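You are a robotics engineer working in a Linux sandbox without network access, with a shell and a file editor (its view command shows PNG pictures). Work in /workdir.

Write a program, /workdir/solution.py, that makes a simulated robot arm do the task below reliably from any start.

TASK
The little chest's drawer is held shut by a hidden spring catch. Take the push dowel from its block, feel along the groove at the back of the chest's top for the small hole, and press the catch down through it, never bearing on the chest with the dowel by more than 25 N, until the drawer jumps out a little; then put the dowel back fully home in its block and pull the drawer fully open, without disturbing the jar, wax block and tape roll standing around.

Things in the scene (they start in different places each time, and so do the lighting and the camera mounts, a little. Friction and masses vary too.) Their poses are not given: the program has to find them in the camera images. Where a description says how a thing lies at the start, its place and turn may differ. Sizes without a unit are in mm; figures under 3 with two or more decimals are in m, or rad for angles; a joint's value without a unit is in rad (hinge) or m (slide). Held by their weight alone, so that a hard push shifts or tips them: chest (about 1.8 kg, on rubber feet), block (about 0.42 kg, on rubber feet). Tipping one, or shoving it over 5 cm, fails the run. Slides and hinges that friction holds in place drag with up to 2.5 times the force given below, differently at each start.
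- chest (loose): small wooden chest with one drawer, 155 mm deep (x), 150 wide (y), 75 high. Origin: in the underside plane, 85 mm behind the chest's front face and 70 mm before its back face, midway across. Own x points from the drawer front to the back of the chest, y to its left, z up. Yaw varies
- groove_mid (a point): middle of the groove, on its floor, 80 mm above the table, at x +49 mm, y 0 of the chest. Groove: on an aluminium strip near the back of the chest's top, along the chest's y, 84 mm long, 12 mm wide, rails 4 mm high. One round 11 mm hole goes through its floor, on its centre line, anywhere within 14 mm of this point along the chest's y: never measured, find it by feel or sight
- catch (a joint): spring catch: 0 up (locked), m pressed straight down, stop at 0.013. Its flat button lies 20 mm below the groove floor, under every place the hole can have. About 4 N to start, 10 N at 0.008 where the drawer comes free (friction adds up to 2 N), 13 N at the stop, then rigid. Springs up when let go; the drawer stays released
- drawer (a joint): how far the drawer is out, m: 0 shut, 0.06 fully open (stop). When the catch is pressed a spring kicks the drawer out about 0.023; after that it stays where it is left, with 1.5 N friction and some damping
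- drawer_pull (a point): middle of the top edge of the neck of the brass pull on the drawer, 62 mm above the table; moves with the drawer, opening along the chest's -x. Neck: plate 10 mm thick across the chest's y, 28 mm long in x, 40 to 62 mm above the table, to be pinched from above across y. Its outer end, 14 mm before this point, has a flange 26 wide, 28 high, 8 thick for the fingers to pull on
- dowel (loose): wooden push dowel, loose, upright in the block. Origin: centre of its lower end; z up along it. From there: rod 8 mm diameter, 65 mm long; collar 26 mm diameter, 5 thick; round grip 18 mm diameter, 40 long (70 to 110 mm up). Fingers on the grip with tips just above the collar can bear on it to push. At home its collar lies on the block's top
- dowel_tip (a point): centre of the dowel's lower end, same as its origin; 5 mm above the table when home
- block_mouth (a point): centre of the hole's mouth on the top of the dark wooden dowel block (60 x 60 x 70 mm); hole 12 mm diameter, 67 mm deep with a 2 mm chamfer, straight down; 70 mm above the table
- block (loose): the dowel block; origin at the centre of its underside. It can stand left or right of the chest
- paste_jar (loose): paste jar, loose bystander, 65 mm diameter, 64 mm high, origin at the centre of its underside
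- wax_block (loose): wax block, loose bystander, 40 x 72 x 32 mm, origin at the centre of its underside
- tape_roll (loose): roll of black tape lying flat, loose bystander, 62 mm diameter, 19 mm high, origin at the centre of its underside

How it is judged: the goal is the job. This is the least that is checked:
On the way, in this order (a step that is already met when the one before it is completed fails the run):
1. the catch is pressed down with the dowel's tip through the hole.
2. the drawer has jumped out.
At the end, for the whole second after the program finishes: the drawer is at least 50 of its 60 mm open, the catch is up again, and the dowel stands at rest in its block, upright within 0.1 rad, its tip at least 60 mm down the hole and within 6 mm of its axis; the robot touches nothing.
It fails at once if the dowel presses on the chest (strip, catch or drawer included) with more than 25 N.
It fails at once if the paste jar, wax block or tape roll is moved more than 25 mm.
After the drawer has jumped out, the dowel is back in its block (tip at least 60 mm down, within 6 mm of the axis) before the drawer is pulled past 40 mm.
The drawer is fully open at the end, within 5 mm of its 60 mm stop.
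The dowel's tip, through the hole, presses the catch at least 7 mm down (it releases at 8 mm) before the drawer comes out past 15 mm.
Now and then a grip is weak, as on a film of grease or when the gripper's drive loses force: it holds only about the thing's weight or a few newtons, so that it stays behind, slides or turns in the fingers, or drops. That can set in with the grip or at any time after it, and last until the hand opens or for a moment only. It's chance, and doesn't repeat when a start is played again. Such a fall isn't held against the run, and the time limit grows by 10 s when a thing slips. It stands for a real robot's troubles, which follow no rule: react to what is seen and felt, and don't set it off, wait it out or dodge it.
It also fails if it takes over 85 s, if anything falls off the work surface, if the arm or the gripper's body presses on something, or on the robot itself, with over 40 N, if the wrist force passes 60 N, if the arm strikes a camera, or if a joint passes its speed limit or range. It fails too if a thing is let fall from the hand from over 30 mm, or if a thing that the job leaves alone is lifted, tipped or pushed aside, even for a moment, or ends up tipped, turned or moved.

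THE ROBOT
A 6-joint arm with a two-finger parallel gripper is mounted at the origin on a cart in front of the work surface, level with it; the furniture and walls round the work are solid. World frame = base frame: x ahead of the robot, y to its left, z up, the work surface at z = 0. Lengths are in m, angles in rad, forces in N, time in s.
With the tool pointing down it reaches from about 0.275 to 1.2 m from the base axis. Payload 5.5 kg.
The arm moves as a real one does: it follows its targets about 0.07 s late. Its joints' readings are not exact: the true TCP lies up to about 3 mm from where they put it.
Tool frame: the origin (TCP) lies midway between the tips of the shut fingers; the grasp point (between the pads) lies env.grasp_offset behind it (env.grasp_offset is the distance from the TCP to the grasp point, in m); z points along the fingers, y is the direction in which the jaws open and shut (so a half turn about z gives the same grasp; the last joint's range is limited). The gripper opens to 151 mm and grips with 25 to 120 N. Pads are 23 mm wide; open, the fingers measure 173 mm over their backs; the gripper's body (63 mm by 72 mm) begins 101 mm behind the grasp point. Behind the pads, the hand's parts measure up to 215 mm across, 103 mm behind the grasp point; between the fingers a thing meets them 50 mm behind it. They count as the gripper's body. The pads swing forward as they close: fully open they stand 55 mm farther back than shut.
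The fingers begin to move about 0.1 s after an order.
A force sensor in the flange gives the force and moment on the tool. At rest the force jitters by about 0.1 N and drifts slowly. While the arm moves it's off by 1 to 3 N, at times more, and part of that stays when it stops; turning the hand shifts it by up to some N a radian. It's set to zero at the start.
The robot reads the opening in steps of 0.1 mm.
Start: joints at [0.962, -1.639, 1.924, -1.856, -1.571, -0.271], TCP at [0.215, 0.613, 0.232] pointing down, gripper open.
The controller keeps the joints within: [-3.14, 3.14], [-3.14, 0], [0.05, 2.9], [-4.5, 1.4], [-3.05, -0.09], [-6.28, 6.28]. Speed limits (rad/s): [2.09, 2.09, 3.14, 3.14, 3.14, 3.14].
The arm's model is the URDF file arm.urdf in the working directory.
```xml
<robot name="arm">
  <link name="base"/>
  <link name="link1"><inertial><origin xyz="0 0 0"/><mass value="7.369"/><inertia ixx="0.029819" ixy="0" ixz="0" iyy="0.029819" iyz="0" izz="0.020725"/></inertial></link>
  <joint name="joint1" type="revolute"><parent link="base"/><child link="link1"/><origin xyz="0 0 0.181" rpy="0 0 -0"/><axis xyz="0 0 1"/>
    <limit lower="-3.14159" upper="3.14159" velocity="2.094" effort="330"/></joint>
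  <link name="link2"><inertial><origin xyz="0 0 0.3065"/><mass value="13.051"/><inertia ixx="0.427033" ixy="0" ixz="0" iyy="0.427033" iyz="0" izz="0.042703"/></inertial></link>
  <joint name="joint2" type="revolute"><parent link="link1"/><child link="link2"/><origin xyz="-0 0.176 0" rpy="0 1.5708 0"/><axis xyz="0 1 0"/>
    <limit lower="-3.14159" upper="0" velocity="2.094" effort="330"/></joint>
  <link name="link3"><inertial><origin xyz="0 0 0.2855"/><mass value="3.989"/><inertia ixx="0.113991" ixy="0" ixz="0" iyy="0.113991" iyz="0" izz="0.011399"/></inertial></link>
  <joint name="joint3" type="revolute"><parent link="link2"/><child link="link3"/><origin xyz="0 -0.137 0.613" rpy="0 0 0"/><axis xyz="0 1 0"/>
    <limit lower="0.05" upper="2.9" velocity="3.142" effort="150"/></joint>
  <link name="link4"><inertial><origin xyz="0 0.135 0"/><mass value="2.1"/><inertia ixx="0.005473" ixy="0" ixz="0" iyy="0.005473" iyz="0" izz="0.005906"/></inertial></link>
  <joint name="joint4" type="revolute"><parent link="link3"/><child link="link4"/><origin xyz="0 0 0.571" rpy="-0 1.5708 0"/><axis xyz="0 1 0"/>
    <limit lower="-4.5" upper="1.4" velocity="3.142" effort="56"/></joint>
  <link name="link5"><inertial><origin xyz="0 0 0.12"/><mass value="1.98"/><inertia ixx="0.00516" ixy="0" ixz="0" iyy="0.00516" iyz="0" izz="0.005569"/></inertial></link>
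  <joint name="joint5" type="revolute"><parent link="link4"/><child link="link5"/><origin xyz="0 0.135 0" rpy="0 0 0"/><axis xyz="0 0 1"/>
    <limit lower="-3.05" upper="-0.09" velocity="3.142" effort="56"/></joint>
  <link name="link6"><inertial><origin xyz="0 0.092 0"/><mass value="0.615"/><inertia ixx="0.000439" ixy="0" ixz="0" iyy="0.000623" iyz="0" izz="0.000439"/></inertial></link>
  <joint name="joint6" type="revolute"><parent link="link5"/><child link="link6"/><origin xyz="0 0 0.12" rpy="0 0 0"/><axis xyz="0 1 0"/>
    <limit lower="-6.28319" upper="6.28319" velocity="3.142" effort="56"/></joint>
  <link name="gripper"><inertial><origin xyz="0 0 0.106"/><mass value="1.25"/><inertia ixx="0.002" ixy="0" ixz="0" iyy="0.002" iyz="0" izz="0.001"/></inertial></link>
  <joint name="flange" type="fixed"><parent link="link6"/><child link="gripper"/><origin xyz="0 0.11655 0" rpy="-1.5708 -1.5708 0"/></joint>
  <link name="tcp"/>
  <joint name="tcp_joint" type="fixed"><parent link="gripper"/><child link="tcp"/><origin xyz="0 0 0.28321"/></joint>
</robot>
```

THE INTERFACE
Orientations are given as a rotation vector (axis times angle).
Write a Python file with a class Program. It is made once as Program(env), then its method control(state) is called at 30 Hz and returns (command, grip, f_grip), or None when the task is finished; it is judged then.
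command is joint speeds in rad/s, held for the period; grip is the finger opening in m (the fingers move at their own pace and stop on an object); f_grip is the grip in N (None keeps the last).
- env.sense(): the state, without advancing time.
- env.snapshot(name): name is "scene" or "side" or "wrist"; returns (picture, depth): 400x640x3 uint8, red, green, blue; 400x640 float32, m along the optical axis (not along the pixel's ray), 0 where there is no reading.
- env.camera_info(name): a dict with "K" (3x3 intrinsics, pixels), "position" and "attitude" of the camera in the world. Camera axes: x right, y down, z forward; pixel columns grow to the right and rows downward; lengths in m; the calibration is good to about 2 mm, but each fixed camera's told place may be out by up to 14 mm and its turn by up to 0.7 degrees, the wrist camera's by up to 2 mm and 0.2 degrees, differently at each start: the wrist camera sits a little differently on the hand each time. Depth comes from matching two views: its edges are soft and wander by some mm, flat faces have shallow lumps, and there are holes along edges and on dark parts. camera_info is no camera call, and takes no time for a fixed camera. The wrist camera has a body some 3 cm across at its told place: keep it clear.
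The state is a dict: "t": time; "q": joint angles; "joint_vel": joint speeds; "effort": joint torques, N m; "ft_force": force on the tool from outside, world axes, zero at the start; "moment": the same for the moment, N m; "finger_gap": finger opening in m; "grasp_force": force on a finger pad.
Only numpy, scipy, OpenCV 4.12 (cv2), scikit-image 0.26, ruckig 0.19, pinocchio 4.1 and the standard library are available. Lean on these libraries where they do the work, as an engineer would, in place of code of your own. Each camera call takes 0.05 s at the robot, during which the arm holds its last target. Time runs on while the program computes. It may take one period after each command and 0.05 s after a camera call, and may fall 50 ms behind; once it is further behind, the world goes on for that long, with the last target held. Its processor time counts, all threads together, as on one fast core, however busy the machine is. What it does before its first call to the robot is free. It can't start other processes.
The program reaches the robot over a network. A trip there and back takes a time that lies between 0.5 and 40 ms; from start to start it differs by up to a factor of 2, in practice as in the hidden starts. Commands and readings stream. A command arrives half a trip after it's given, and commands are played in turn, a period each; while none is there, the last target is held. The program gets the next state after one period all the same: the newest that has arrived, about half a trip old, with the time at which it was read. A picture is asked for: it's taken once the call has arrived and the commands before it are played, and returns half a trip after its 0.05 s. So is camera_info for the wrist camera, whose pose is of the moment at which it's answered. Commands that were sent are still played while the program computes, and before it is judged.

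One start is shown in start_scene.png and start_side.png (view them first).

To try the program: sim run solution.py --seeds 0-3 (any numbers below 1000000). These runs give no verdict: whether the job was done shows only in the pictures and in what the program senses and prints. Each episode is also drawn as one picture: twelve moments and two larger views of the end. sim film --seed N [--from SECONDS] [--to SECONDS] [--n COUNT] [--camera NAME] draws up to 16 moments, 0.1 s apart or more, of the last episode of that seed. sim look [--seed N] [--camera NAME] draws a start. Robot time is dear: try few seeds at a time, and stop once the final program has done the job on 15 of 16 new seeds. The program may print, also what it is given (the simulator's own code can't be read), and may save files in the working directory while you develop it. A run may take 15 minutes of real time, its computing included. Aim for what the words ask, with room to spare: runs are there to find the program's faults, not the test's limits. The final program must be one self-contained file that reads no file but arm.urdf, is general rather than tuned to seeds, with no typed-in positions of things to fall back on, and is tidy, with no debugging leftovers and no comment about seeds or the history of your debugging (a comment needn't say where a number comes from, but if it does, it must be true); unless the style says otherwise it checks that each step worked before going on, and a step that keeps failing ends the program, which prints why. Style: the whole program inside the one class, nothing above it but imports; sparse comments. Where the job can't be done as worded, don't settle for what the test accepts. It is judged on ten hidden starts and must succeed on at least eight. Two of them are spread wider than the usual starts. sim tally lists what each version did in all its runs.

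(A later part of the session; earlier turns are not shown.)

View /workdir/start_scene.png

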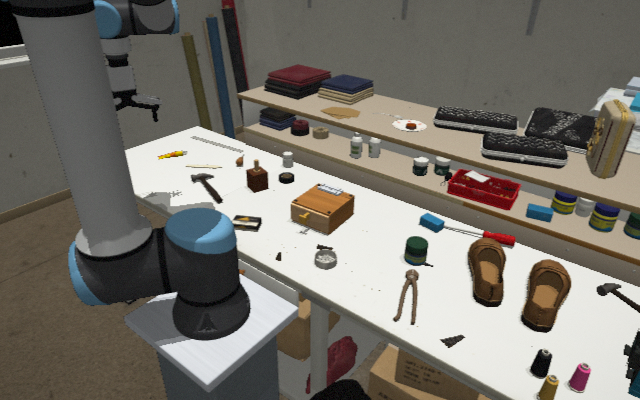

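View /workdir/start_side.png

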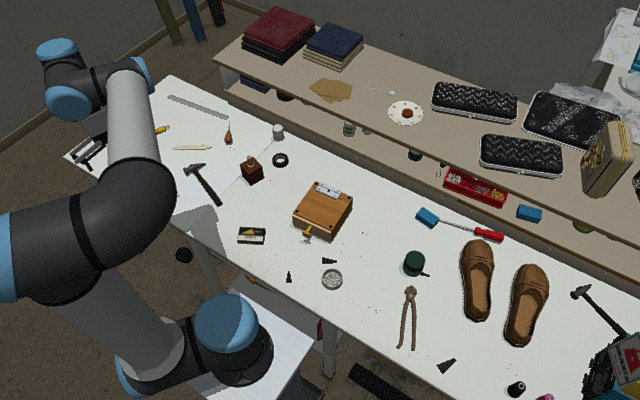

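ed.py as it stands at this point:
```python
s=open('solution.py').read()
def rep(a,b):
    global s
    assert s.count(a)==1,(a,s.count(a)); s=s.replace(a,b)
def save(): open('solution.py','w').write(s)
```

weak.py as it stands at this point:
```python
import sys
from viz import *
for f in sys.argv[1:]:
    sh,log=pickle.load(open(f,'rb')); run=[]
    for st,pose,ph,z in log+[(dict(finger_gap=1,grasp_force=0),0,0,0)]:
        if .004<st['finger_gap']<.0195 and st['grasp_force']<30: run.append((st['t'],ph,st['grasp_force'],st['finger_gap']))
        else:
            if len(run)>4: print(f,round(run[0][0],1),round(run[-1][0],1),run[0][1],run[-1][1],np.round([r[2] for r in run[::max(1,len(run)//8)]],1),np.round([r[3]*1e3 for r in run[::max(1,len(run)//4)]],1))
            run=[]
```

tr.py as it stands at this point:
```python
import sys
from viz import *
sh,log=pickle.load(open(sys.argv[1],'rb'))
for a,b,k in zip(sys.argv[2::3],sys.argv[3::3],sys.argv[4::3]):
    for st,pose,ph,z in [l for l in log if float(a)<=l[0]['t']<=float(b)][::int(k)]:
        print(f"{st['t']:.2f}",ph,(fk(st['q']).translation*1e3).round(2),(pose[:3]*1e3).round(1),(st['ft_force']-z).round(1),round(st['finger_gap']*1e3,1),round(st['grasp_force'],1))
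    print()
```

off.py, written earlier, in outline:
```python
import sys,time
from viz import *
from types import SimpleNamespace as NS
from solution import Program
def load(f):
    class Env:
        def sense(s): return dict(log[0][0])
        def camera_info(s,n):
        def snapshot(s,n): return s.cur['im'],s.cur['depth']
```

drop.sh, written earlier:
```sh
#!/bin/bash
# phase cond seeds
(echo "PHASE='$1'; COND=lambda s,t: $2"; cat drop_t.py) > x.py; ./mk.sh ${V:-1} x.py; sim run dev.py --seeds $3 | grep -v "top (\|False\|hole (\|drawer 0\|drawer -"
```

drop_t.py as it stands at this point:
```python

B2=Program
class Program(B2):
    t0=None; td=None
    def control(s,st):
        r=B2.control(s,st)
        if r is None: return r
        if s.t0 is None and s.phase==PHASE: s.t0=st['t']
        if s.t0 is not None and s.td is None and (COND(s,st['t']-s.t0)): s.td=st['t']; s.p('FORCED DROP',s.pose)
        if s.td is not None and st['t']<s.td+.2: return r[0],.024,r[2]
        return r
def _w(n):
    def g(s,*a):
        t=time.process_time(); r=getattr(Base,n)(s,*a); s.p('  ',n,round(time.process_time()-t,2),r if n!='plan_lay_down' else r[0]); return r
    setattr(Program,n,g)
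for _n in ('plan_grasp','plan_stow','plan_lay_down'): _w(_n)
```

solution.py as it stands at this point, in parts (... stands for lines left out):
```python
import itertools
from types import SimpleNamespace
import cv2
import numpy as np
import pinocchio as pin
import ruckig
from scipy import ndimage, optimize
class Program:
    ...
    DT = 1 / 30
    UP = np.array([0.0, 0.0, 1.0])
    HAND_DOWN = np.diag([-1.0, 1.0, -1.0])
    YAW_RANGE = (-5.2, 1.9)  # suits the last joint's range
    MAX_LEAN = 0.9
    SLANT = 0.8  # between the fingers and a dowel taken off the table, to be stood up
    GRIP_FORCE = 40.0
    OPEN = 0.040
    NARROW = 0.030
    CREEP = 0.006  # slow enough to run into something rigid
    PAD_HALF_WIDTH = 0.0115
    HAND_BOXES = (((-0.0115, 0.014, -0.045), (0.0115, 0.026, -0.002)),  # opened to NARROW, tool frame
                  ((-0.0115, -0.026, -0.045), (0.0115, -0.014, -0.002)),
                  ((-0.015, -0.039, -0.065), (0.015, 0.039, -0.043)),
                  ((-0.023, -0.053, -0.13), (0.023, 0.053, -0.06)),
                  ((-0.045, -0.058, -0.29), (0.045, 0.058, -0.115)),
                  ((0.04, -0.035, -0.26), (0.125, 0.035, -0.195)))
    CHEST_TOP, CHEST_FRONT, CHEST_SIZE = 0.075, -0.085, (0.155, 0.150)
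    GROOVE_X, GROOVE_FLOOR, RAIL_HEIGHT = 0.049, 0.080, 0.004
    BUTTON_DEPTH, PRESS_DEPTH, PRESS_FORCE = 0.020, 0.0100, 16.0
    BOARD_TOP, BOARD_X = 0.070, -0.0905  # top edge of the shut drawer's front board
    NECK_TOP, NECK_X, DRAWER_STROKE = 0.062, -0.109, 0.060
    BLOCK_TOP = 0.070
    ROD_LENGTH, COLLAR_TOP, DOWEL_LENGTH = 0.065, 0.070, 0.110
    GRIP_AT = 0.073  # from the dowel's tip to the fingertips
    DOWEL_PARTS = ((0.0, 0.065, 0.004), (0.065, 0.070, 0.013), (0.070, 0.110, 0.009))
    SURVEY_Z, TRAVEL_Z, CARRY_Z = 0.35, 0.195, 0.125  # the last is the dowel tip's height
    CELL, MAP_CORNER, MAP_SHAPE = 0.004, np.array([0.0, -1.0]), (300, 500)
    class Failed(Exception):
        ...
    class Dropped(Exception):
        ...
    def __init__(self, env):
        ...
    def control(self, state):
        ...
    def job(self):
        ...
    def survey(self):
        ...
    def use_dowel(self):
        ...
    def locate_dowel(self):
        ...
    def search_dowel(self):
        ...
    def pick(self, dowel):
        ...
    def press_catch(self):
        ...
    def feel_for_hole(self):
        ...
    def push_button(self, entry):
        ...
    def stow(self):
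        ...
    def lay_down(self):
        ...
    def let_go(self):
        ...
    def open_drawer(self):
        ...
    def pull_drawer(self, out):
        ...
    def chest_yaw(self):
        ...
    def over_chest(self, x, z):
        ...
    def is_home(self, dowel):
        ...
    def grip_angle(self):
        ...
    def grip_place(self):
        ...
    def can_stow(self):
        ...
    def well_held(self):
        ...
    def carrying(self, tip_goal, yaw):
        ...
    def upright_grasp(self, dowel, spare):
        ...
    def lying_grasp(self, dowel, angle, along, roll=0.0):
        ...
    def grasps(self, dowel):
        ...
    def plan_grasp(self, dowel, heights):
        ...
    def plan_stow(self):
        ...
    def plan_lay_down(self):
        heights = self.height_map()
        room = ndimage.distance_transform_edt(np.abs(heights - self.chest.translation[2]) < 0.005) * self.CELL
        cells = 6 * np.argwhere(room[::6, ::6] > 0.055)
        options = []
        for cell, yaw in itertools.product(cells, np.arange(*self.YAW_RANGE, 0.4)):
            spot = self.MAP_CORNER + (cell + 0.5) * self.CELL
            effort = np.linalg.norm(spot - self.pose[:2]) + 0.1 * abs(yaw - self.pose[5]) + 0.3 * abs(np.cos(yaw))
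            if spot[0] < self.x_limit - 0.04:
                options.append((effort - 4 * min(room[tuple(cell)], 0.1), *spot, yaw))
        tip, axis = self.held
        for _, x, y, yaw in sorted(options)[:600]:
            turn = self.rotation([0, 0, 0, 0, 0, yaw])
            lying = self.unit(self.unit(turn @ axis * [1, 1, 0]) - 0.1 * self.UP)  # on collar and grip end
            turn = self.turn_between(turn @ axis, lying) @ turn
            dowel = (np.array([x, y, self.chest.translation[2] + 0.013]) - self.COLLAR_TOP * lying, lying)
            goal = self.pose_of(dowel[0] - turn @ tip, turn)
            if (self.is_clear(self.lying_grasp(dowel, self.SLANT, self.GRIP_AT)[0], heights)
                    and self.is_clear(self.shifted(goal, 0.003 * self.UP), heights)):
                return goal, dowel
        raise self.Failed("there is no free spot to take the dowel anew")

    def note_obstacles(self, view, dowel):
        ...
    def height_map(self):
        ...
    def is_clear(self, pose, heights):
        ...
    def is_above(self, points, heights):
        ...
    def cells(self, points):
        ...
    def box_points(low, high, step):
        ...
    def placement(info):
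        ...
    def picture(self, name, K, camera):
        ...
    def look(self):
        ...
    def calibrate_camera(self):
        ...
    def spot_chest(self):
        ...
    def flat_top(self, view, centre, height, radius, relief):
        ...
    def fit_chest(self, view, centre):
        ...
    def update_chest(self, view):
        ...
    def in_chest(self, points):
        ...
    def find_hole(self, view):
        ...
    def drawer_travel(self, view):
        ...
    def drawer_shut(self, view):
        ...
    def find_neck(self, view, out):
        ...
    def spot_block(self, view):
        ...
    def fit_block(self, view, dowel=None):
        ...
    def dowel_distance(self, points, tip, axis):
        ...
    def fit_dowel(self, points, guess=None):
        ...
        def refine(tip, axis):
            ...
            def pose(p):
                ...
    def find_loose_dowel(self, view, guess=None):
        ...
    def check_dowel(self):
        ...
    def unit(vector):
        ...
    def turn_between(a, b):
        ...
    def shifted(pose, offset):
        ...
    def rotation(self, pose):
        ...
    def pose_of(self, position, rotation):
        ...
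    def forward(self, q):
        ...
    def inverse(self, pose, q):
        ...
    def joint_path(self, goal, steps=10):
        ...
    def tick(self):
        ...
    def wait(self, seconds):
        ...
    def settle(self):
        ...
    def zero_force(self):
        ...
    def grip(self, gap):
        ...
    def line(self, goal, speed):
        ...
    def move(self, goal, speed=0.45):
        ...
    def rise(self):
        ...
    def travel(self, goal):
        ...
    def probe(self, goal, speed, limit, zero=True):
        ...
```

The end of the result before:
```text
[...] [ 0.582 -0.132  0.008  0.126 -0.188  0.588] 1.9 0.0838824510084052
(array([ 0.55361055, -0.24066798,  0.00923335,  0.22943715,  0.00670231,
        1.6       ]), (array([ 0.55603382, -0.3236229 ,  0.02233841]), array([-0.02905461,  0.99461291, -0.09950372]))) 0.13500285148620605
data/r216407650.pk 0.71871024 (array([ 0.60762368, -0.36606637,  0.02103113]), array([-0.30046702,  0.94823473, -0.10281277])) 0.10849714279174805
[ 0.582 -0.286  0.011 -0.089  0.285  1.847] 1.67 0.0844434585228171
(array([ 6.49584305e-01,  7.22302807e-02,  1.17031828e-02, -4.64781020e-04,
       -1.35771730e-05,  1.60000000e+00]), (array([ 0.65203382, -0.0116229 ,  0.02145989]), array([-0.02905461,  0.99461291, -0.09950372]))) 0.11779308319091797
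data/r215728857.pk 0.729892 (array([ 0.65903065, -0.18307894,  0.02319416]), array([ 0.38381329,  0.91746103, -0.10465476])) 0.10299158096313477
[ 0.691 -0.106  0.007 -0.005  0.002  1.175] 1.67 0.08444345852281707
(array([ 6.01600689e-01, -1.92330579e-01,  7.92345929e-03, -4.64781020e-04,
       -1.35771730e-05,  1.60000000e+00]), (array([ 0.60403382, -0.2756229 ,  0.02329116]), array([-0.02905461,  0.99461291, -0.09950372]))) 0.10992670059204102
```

```bash
cd /workdir; python - <<'E'
import ed
from ed import *
rep("""            if (self.is_clear(self.lying_grasp""","""            ends = self.cells(np.array([dowel[0], dowel[0] + self.DOWEL_LENGTH * lying]))[0]
            if (room[tuple(ends.T)].min() > 0.025
                    and self.is_clear(self.lying_grasp""")
ed.save()
E
sed -i "s/r if n!='plan_lay_down' else r\[0\]/r if n=='plan_stow' or r is None else r[0]/" drop_t.py
V=0 ./drop.sh press_catch "t>0.55" 9 ; V=0 ./drop.sh stow "t>0.15" 2,10,13
```

```text
seed 9: ran (62.72 s, 0.19 s of it while the program computed)
  peaks (forces smoothed over 0.04 s; joint_speed as a share of its limit): {'wrist_N': 12.09, 'joint_speed': 0.7}
  printed:
    3.7 locate_dowel
    5.2 locate_dowel
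    5.7 pick
    9.5 press_catch
    10.1 FORCED DROP [ 0.533   0.2475  0.1982 -0.0063 -0.0141  0.1305]
    The dowel left the fingers at 10.6 s; looking for it.
    10.6 locate_dowel
    10.6 search_dowel
    12.7 pick
    12.7    plan_grasp 0.02 [ 0.5856  0.1712  0.0672  0.1981  0.1159 -1.4319]
    15.7    plan_grasp 0.01 [ 0.585   0.1707  0.0669  0.2052  0.1119 -1.4574]
    19.6 stow
    19.6    plan_stow 0.12 -0.7
    26.2   probe 0.006 4.0 True short mm 2.8 Fmax [-3.9 -1.9  8.5] Fend [-3.8 -1.6  8.1]
    27.3 locate_dowel
    29.9 pick
    33.8 press_catch
    40.2   probe 0.012 3.5 True short mm 15.4 Fmax [-1.4  0.5  8.1] Fend [-1.2  0.4  7. ]
    44.0 stow
    44.0    plan_stow 0.0 0.1381
    49.7   probe 0.006 4.0 True short mm 2.9 Fmax [-2.9 -1.5  9.7] Fend [-3.3 -1.3  8.8]
    50.8 locate_dowel
    51.3 open_drawer
    52.8 pull_drawer
    58.6   probe 0.006 7.5 True short mm 4.6 Fmax [ 8.4  2.7 -4.6] Fend [ 4.9  2.  -2.3]
    Done at 61.3 s.
    data/r216782770.pk
seed 9 drawn, picture: /workdir/pics/film_26_9.png
1 run
seed 2: stopped at 85.00 s: out of time (85.0 s, 1.49 s of it while the program computed)
  peaks (forces smoothed over 0.04 s; joint_speed as a share of its limit): {'wrist_N': 12.19, 'joint_speed': 0.67}
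  printed:
    3.8 locate_dowel
    5.3 locate_dowel
    5.8 pick
    9.7 press_catch
    16.1   probe 0.012 3.5 True short mm 15.8 Fmax [-1.3  0.7  8.3] Fend [-1.4  0.8  7.4]
    19.9 stow
    19.9    plan_stow 0.0 -0.2053
    20.1 FORCED DROP [ 6.699e-01 -1.270e-02  1.983e-01 -5.000e-04 -2.300e-03 -2.053e-01]
    The dowel left the fingers at 20.5 s; looking for it.
    20.5 locate_dowel
    20.5 search_dowel
    22.6 pick
    22.6    plan_grasp 0.04 [ 0.5711 -0.1304  0.0103  0.2086 -0.4256  0.4558]
    24.0    plan_grasp 0.03 [ 0.5712 -0.1297  0.0095  0.2111 -0.4284  0.4577]
    28.0 locate_dowel
    29.3 pick
    29.3    plan_grasp 0.05 [ 0.5721 -0.1293  0.0106  0.2278 -0.1454  0.4121]
    30.6    plan_grasp 0.04 [ 0.5712 -0.1297  0.0103  0.2122 -0.4291  0.4593]
    35.2 locate_dowel
    36.4 pick
    36.4    plan_grasp 0.04 [ 0.5713 -0.1299  0.0104  0.211  -0.4275  0.4584]
    37.9    plan_grasp 0.03 [ 0.5717 -0.1291  0.0097  0.2156 -0.4285  0.4661]
    41.9 locate_dowel
    43.2 pick
    43.2    plan_grasp 0.04 [ 0.5712 -0.1298  0.0104  0.2088 -0.4294  0.4526]
    44.6    plan_grasp 0.03 [ 0.5715 -0.129   0.0096  0.2128 -0.4283  0.4611]
    48.7 locate_dowel
    50.0 pick
    50.0    plan_grasp 0.05 [ 0.5713 -0.1296  0.0105  0.2092 -0.4294  0.4533]
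    51.4    plan_grasp 0.03 [ 0.5714 -0.129   0.0096  0.2119 -0.4285  0.4592]
    55.5 locate_dowel
    56.8 pick
    56.8    plan_grasp 0.03 [ 0.5712 -0.1296  0.0104  0.2088 -0.4266  0.4552]
    58.2    plan_grasp 0.03 [ 0.5714 -0.1288  0.0097  0.2121 -0.4294  0.4587]
    62.3 locate_dowel
    63.5 pick
    63.5    plan_grasp 0.04 [ 0.5712 -0.1294  0.0104  0.2124 -0.4266  0.4619]
    65.0    plan_grasp 0.03 [ 0.5714 -0.1286  0.0096  0.2127 -0.4275  0.4617]
    69.0 locate_dowel
    70.3 pick
    70.3    plan_grasp 0.04 [ 0.5709 -0.1294  0.0104  0.2078 -0.4281  0.4518]
    71.8    plan_grasp 0.04 [ 0.5723 -0.128   0.0099  0.2299 -0.1437  0.4236]
    76.0 lay_down
    76.0    plan_lay_down 0.27 [ 0.5536 -0.24    0.0107  0.1469  0.0043  1.6   ]
    82.3 pick
    82.3    plan_grasp 0.01 [ 0.5537 -0.2429  0.0137 -0.8701 -0.0254  1.6   ]
seed 10: ran (71.92 s, 0.32 s of it while the program computed)
  peaks (forces smoothed over 0.04 s; joint_speed as a share of its limit): {'wrist_N': 12.55, 'joint_speed': 0.7}
  printed:
    4.0 locate_dowel
    5.2 locate_dowel
    5.8 pick
    9.6 press_catch
    16.0   probe 0.012 3.5 True short mm 15.6 Fmax [-0.9  0.5  8.8] Fend [-0.9  0.5  7.3]
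    19.7 stow
    19.7    plan_stow 0.0 -0.1887
    19.9 FORCED DROP [ 6.047e-01 -1.278e-01  1.984e-01 -3.000e-04 -1.400e-03 -1.887e-01]
    The dowel left the fingers at 20.4 s; looking for it.
    20.4 locate_dowel
    20.4 search_dowel
    22.5 pick
    22.5    plan_grasp 0.04 [ 0.584  -0.2856  0.0117 -0.5382 -0.0392 -4.3461]
    27.1    plan_grasp 0.04 [ 0.5838 -0.2856  0.0117 -0.5397 -0.0408 -4.3441]
    30.9 lay_down
    30.9    plan_lay_down 0.14 [ 0.6512  0.0719  0.0129 -0.5183  0.0455 -4.8   ]
    36.2 pick
    36.2    plan_grasp 0.0 [ 0.651   0.0691  0.0129 -0.8671  0.0762 -4.8   ]
    37.1    plan_grasp 0.01 [ 0.6516  0.0695  0.0135 -0.8676  0.0774 -4.8014]
    40.9 stow
    40.9    plan_stow 0.1 -2.5
    48.6   probe 0.006 4.0 True short mm 2.7 Fmax [-1.6  2.8  9.1] Fend [-1.   2.9  7.8]
    49.7 locate_dowel
    53.2 open_drawer
    54.4 pull_drawer
    60.2   probe 0.006 7.5 True short mm 5.0 Fmax [ 8.7 -0.6 -4.5] Fend [ 5.2 -0.  -2.2]
    63.0 pull_drawer
    67.7   probe 0.006 7.5 True short mm 7.3 Fmax [-1.1  6.3 10.1] Fend [ 5.8  2.1 -0.1]
    Done at 70.5 s.
    data/r216922403.pk
seed 13: ran (75.32 s, 0.35 s of it while the program computed)
  peaks (forces smoothed over 0.04 s; joint_speed as a share of its limit): {'wrist_N': 13.07, 'joint_speed': 0.71}
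  printed:
    4.0 locate_dowel
    5.2 locate_dowel
    5.8 pick
    9.6 press_catch
    15.9   probe 0.012 3.5 True short mm 15.4 Fmax [-0.2  1.   7.7] Fend [-0.3  0.8  7. ]
    19.7 stow
    19.7    plan_stow 0.0 -0.1213
    19.8 FORCED DROP [ 0.7009 -0.037   0.1985 -0.001  -0.0084 -0.1213]
    The dowel left the fingers at 20.3 s; looking for it.
    20.3 locate_dowel
    20.3 search_dowel
    22.4 pick
    22.4    plan_grasp 0.04 [ 0.6289 -0.1686  0.0076 -0.0055  0.0044  0.892 ]
    25.4    plan_grasp 0.04 [ 0.629  -0.1684  0.0074 -0.0041  0.0033  0.8843]
    The dowel left the fingers at 28.1 s; looking for it.
    28.9 locate_dowel
    28.9 search_dowel
    31.9 pick
    31.9    plan_grasp 0.04 [ 0.6284 -0.1675  0.0074 -0.0063  0.0051  0.89  ]
    35.0    plan_grasp 0.04 [ 0.6285 -0.1674  0.0074 -0.0014  0.0012  0.8837]
    38.8 lay_down
    38.8    plan_lay_down 0.17 [4.576e-01 9.530e-02 9.500e-03 3.200e-03 1.000e-04 1.600e+00]
    45.1 pick
    45.1    plan_grasp 0.02 [ 0.4577  0.0931  0.0155 -0.8701 -0.0254  1.6   ]
    48.2    plan_grasp 0.01 [ 0.4586  0.0935  0.0138 -0.8757 -0.0323  1.6077]
    52.0 stow
    52.0    plan_stow 0.1 0.8
    59.9   probe 0.006 4.0 True short mm 2.7 Fmax [-2.7  1.5 10.9] Fend [-3.5  1.5 10.1]
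    61.0 locate_dowel
    63.9 open_drawer
    65.1 pull_drawer
    71.0   probe 0.006 7.5 True short mm 4.0 Fmax [ 8.1 -1.9 -4.9] Fend [ 4.6 -2.2 -2.1]
    Done at 73.8 s.
    data/r216944832.pk
seed 2 drawn, picture: /workdir/pics/film_29_2.png
seed 10 drawn, picture: /workdir/pics/film_29_10.png
seed 13 drawn, picture: /workdir/pics/film_29_13.png
3 run
```

```bash
cd /workdir; python weak.py data/r216922403.pk data/r216944832.pk; python tr.py data/r216944832.pk 27.2 28.2 2 | cut -d' ' -f1,3-;  python tr.py data/r216922403.pk 57.2 61 4 65.8 68.5 3| cut -d' ' -f1,3-; python - <<'E'
from off import *
P,w,view=load('data/r216922403.pk'); I=[]
for r in w[-5:]:
    P.chest=pin.SE3(r['chest']); v=view(r); c=P.fit_chest(v,P.chest.translation); print(r['t'],r['phase'],P.drawer_travel(v),None if c is None else (c.translation,pin.log3(c.rotation)[2]),P.flat_top(v,P.chest.translation,.075,.07,.013))
    if c is not None: P.chest=c; print('   ',P.drawer_travel(v))
    I.append(r['im'][...,::-1])
cv2.imwrite('m.png',np.vstack([np.hstack(I[:2]),np.hstack(I[2:4])]))
E
```

View /workdir/m.png

```text
data/r216944832.pk 27.9 28.1 pick pick [10.1  3.   3.   2.9  2.8  0.8  0.6] [17.  17.7 17.7 17.7 17.7 17.3 10.9]
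27.22 [ 628.81 -168.27    7.5 ] [ 629.  -168.4    7.4] [ 0.3 -0.3 -0.7] 30.0 0.0
27.28 [ 628.88 -168.3     7.27] [ 629.  -168.4    7.4] [ 0.3  0.  -0.1] 30.0 0.0
27.35 [ 628.96 -168.34    7.33] [ 629.  -168.4    7.4] [0.2 0.1 0.1] 30.0 0.0
27.42 [ 629.   -168.36    7.39] [ 629.  -168.4    7.4] [ 0.  -0.2  0.1] 30.0 0.0
27.48 [ 629.01 -168.37    7.4 ] [ 629.  -168.4    7.4] [ 0.2  0.2 -0.3] 28.5 0.0
27.55 [ 629.01 -168.37    7.41] [ 629.  -168.4    7.4] [ 1.3 -0.9  0.2] 18.3 0.6
27.62 [ 629.25 -168.52    7.71] [ 629.  -168.4    7.4] [ 0.3 -0.3  4.3] 14.3 40.0
27.68 [ 629.36 -168.6     7.77] [ 629.  -168.4    7.4] [ 0.1 -0.   4.1] 14.3 40.0
27.75 [ 629.37 -168.61    7.77] [ 629.  -168.4    7.5] [0.  0.1 4.1] 14.3 40.0
27.82 [ 629.37 -168.6     7.76] [ 629.  -168.4    8.7] [ 0.4 -0.   3.3] 14.3 40.1
27.88 [ 628.98 -168.36    7.83] [ 629.  -168.4   13.5] [-0.2  0.4 -1. ] 17.7 3.0
27.95 [ 628.72 -168.23    9.9 ] [ 629.  -168.4   22.5] [ 0.3  0.1 -2.4] 17.7 2.9
28.02 [ 628.52 -168.12   15.73] [ 629.  -168.4   34.5] [-0.4  0.3 -2.2] 17.3 0.8
28.08 [ 628.59 -168.15   25.66] [ 629.  -168.4   40.9] [-0.1  0.  -2.7] 2.5 0.0
28.15 [ 629.   -168.36   37.15] [ 629.  -168.4   42.2] [-1.  -0.6  4.2] 0.0 0.0

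57.22 [430.28 -89.31  47.5 ] [430.3 -89.3  43.5] [-0.4  0.6 -0.8] 40.0 0.0
57.35 [430.15 -89.22  43.35] [430.3 -89.3  43.2] [-0.1  0.6 -0.9] 40.0 0.0
57.48 [430.27 -89.3   43.16] [430.3 -89.3  43.2] [-0.1  0.3 -0. ] 40.0 0.0
57.62 [430.31 -89.33  43.21] [430.3 -89.3  43.2] [-0.3  0.   0.1] 40.0 0.0
57.75 [430.31 -89.33  43.21] [430.3 -89.3  43.2] [-0.3  0.   0. ] 23.1 0.0
57.88 [430.52 -89.28  43.46] [430.3 -89.3  43.2] [-4.7  5.5 11.3] 7.4 39.8
58.02 [430.52 -89.26  43.49] [430.3 -89.3  43.2] [-3.9  4.7 10.2] 7.4 39.7
58.15 [430.47 -89.25  43.51] [428.4 -89.   43.2] [-0.4  4.1  7.4] 7.4 39.7
58.28 [428.3  -88.84  43.57] [423.4 -88.1  43.2] [4.7 2.7 2.3] 7.3 39.9
58.42 [423.23 -87.94  43.54] [418.2 -87.2  43.2] [4.1 2.9 2.4] 7.3 39.9
58.55 [417.94 -87.01  43.52] [412.9 -86.3  43.2] [4.1 3.2 1.5] 7.3 39.9
58.68 [412.66 -86.07  43.5 ] [407.7 -85.4  43.2] [4.1 3.7 1.8] 7.3 39.9
58.82 [407.38 -85.14  43.48] [402.4 -84.5  43.2] [3.7 3.  0.9] 7.3 39.9
58.95 [402.11 -84.21  43.46] [397.4 -83.6  43.2] [3.7 3.6 1.8] 7.3 39.9
59.08 [397.35 -83.37  43.43] [395.4 -83.3  43.2] [3.6 3.7 1.6] 7.3 39.9
59.22 [395.84 -83.12  43.44] [395.4 -83.2  43.2] [3.6 3.2 1.1] 7.3 39.9
59.35 [395.81 -83.12  43.43] [395.4 -83.2  43.2] [3.6 3.6 1.6] 7.3 39.9
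59.48 [395.77 -83.11  43.44] [394.9 -83.2  43.2] [3.9 3.6 1.3] 7.3 39.9
59.62 [395.26 -83.02  43.43] [394.1 -83.   43.2] [4.3 3.7 1.6] 7.3 39.9
59.75 [394.48 -82.88  43.43] [393.4 -82.9  43.2] [4.  3.2 1.5] 7.3 39.9
59.88 [393.69 -82.74  43.43] [392.6 -82.8  43.2] [4.1 3.  1.5] 7.3 39.9
60.02 [392.89 -82.6   43.42] [391.8 -82.6  43.2] [3.9 3.2 1.6] 7.3 39.9
60.15 [392.35 -82.61  43.52] [392.5 -82.7  43.2] [ 8.7 -0.6 -4.5] 7.2 40.1
60.28 [392.53 -82.68  43.36] [392.5 -82.7  43.2] [-2.2  3.   6.1] 7.2 41.7
60.42 [392.48 -82.71  43.22] [392.5 -82.7  43.2] [ 0.2 -0.2 -0.6] 18.8 0.0
60.55 [392.47 -82.74  43.21] [392.5 -82.7  43.2] [ 0.2 -0.2 -0.3] 39.2 0.0
60.68 [392.47 -82.75  43.21] [392.5 -82.7  43.2] [-0.   0.1 -0.4] 40.0 0.0
60.82 [392.45 -82.73  43.28] [392.5 -82.7  46.4] [-0.2 -0.3 -0.8] 40.0 0.0
60.95 [392.13 -82.5   48.11] [392.5 -82.7  62.6] [-0.1  0.1 -2.2] 40.0 0.0

65.82 [392.92 -83.16  49.34] [392.9 -83.2  44. ] [ 0.4  0.3 -0.9] 40.0 0.0
65.92 [392.81 -83.07  44.53] [392.9 -83.2  43. ] [-0.2  0.1 -1.1] 40.0 0.0
66.02 [392.77 -83.05  42.96] [392.9 -83.2  43. ] [-0.6  0.1 -0.2] 40.0 0.0
66.12 [392.88 -83.13  42.99] [392.9 -83.2  43. ] [-0.2  0.1  0. ] 40.0 0.0
66.22 [392.92 -83.15  43.03] [392.9 -83.2  43. ] [0.4 0.2 0.2] 40.0 0.0
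66.32 [392.92 -83.16  43.04] [392.9 -83.2  43. ] [ 0.2 -0.   0. ] 33.7 0.0
66.42 [392.92 -83.16  43.03] [392.9 -83.2  43. ] [ 0.3  0.1 -0.2] 17.7 0.0
66.52 [393.19 -83.03  43.25] [392.9 -83.2  43. ] [-1.3  7.  12.3] 7.3 41.4
66.62 [393.27 -83.02  43.33] [392.9 -83.2  43. ] [-0.8  6.2  9.5] 7.3 41.1
66.72 [393.27 -83.02  43.33] [393.  -83.2  43. ] [-0.6  6.3  9. ] 7.3 41.1
66.82 [393.28 -83.02  43.33] [393.1 -83.2  43. ] [-1.6  6.4  9.9] 7.3 41.1
66.92 [393.42 -83.05  43.32] [393.3 -83.2  43. ] [-1.6  6.4  9.8] 7.3 41.2
67.02 [393.55 -83.07  43.33] [393.3 -83.2  43. ] [-1.5  6.4  9.5] 7.3 41.2
67.12 [393.57 -83.07  43.33] [393.3 -83.2  43. ] [-1.5  6.2  9.7] 7.3 41.2
67.22 [393.57 -83.08  43.33] [393.2 -83.2  43. ] [-1.1  6.3 10.1] 7.3 41.2
67.32 [393.54 -83.1   43.34] [392.8 -83.1  43. ] [0.1 5.9 8.5] 7.3 41.0
67.42 [393.44 -83.08  43.41] [392.2 -83.   43. ] [4.6 4.6 3.9] 7.3 40.3
67.52 [392.91 -82.98  43.4 ] [391.6 -82.9  43. ] [4.5 4.2 3.7] 7.3 40.3
67.62 [392.56 -82.94  43.48] [392.6 -83.1  43. ] [10.1  1.6 -2.5] 7.2 40.0
67.72 [392.76 -83.02  43.3 ] [392.6 -83.1  43. ] [-1.6  5.4  8.9] 7.2 41.8
67.82 [392.89 -83.04  43.32] [392.6 -83.1  43. ] [ 4.9  2.9 -2.4] 8.8 19.8
67.92 [392.62 -83.09  43.06] [392.6 -83.1  43. ] [ 0.6  0.2 -0.3] 24.2 0.0
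68.02 [392.61 -83.1   43.04] [392.6 -83.1  43. ] [ 0.6  0.1 -0.5] 39.2 0.0
68.12 [392.6  -83.1   43.04] [392.6 -83.1  43. ] [ 0.5  0.1 -0.6] 40.0 0.0
68.22 [392.6  -83.1   43.04] [392.6 -83.1  43.4] [ 0.3  0.2 -0.8] 40.0 0.0
68.32 [392.51 -83.03  43.36] [392.6 -83.1  49.1] [ 0.2 -0.2 -0.9] 40.0 0.0
68.42 [392.26 -82.86  47.94] [392.6 -83.1  62.4] [ 0.8 -0.1 -2.5] 40.0 0.0

54.425 open_drawer 0.021063506692117373 (array([ 0.55967891, -0.11220277,  0.00098582]), np.float64(-0.17221477662857354)) (array([ 0.55228986, -0.11091753,  0.07598582]), array([0.14894788, 0.15540599]), np.float64(1.398581550166323))
    0.02154325988515017
55.55 pull_drawer 0.022372716592149178 None (array([ 0.51467896, -0.10179858,  0.07519209]), array([0.06228318, 0.08591975]), np.float64(1.4519860526637365))
62.95 pull_drawer 0.059040322405509216 (array([ 0.5578153 , -0.11300885,  0.00099461]), np.float64(-0.1731853656878528)) (array([ 0.55042749, -0.11171644,  0.07599461]), array([0.14944682, 0.15215492]), np.float64(1.3976109611070437))
    0.05734297084021911
64.1833 pull_drawer 0.05857002613680834 None (array([ 0.49631842, -0.1000437 ,  0.07502776]), array([0.05152337, 0.04900922]), np.float64(1.437803787752683))
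70.45 pull_drawer 0.05775456072810295 (array([ 0.55885636, -0.11368632,  0.00085457]), np.float64(-0.17446408248525486)) (array([ 0.55147021, -0.11238447,  0.07585457]), array([0.14974173, 0.15648183]), np.float64(1.3963322443096422))
    0.05887691895223468
```

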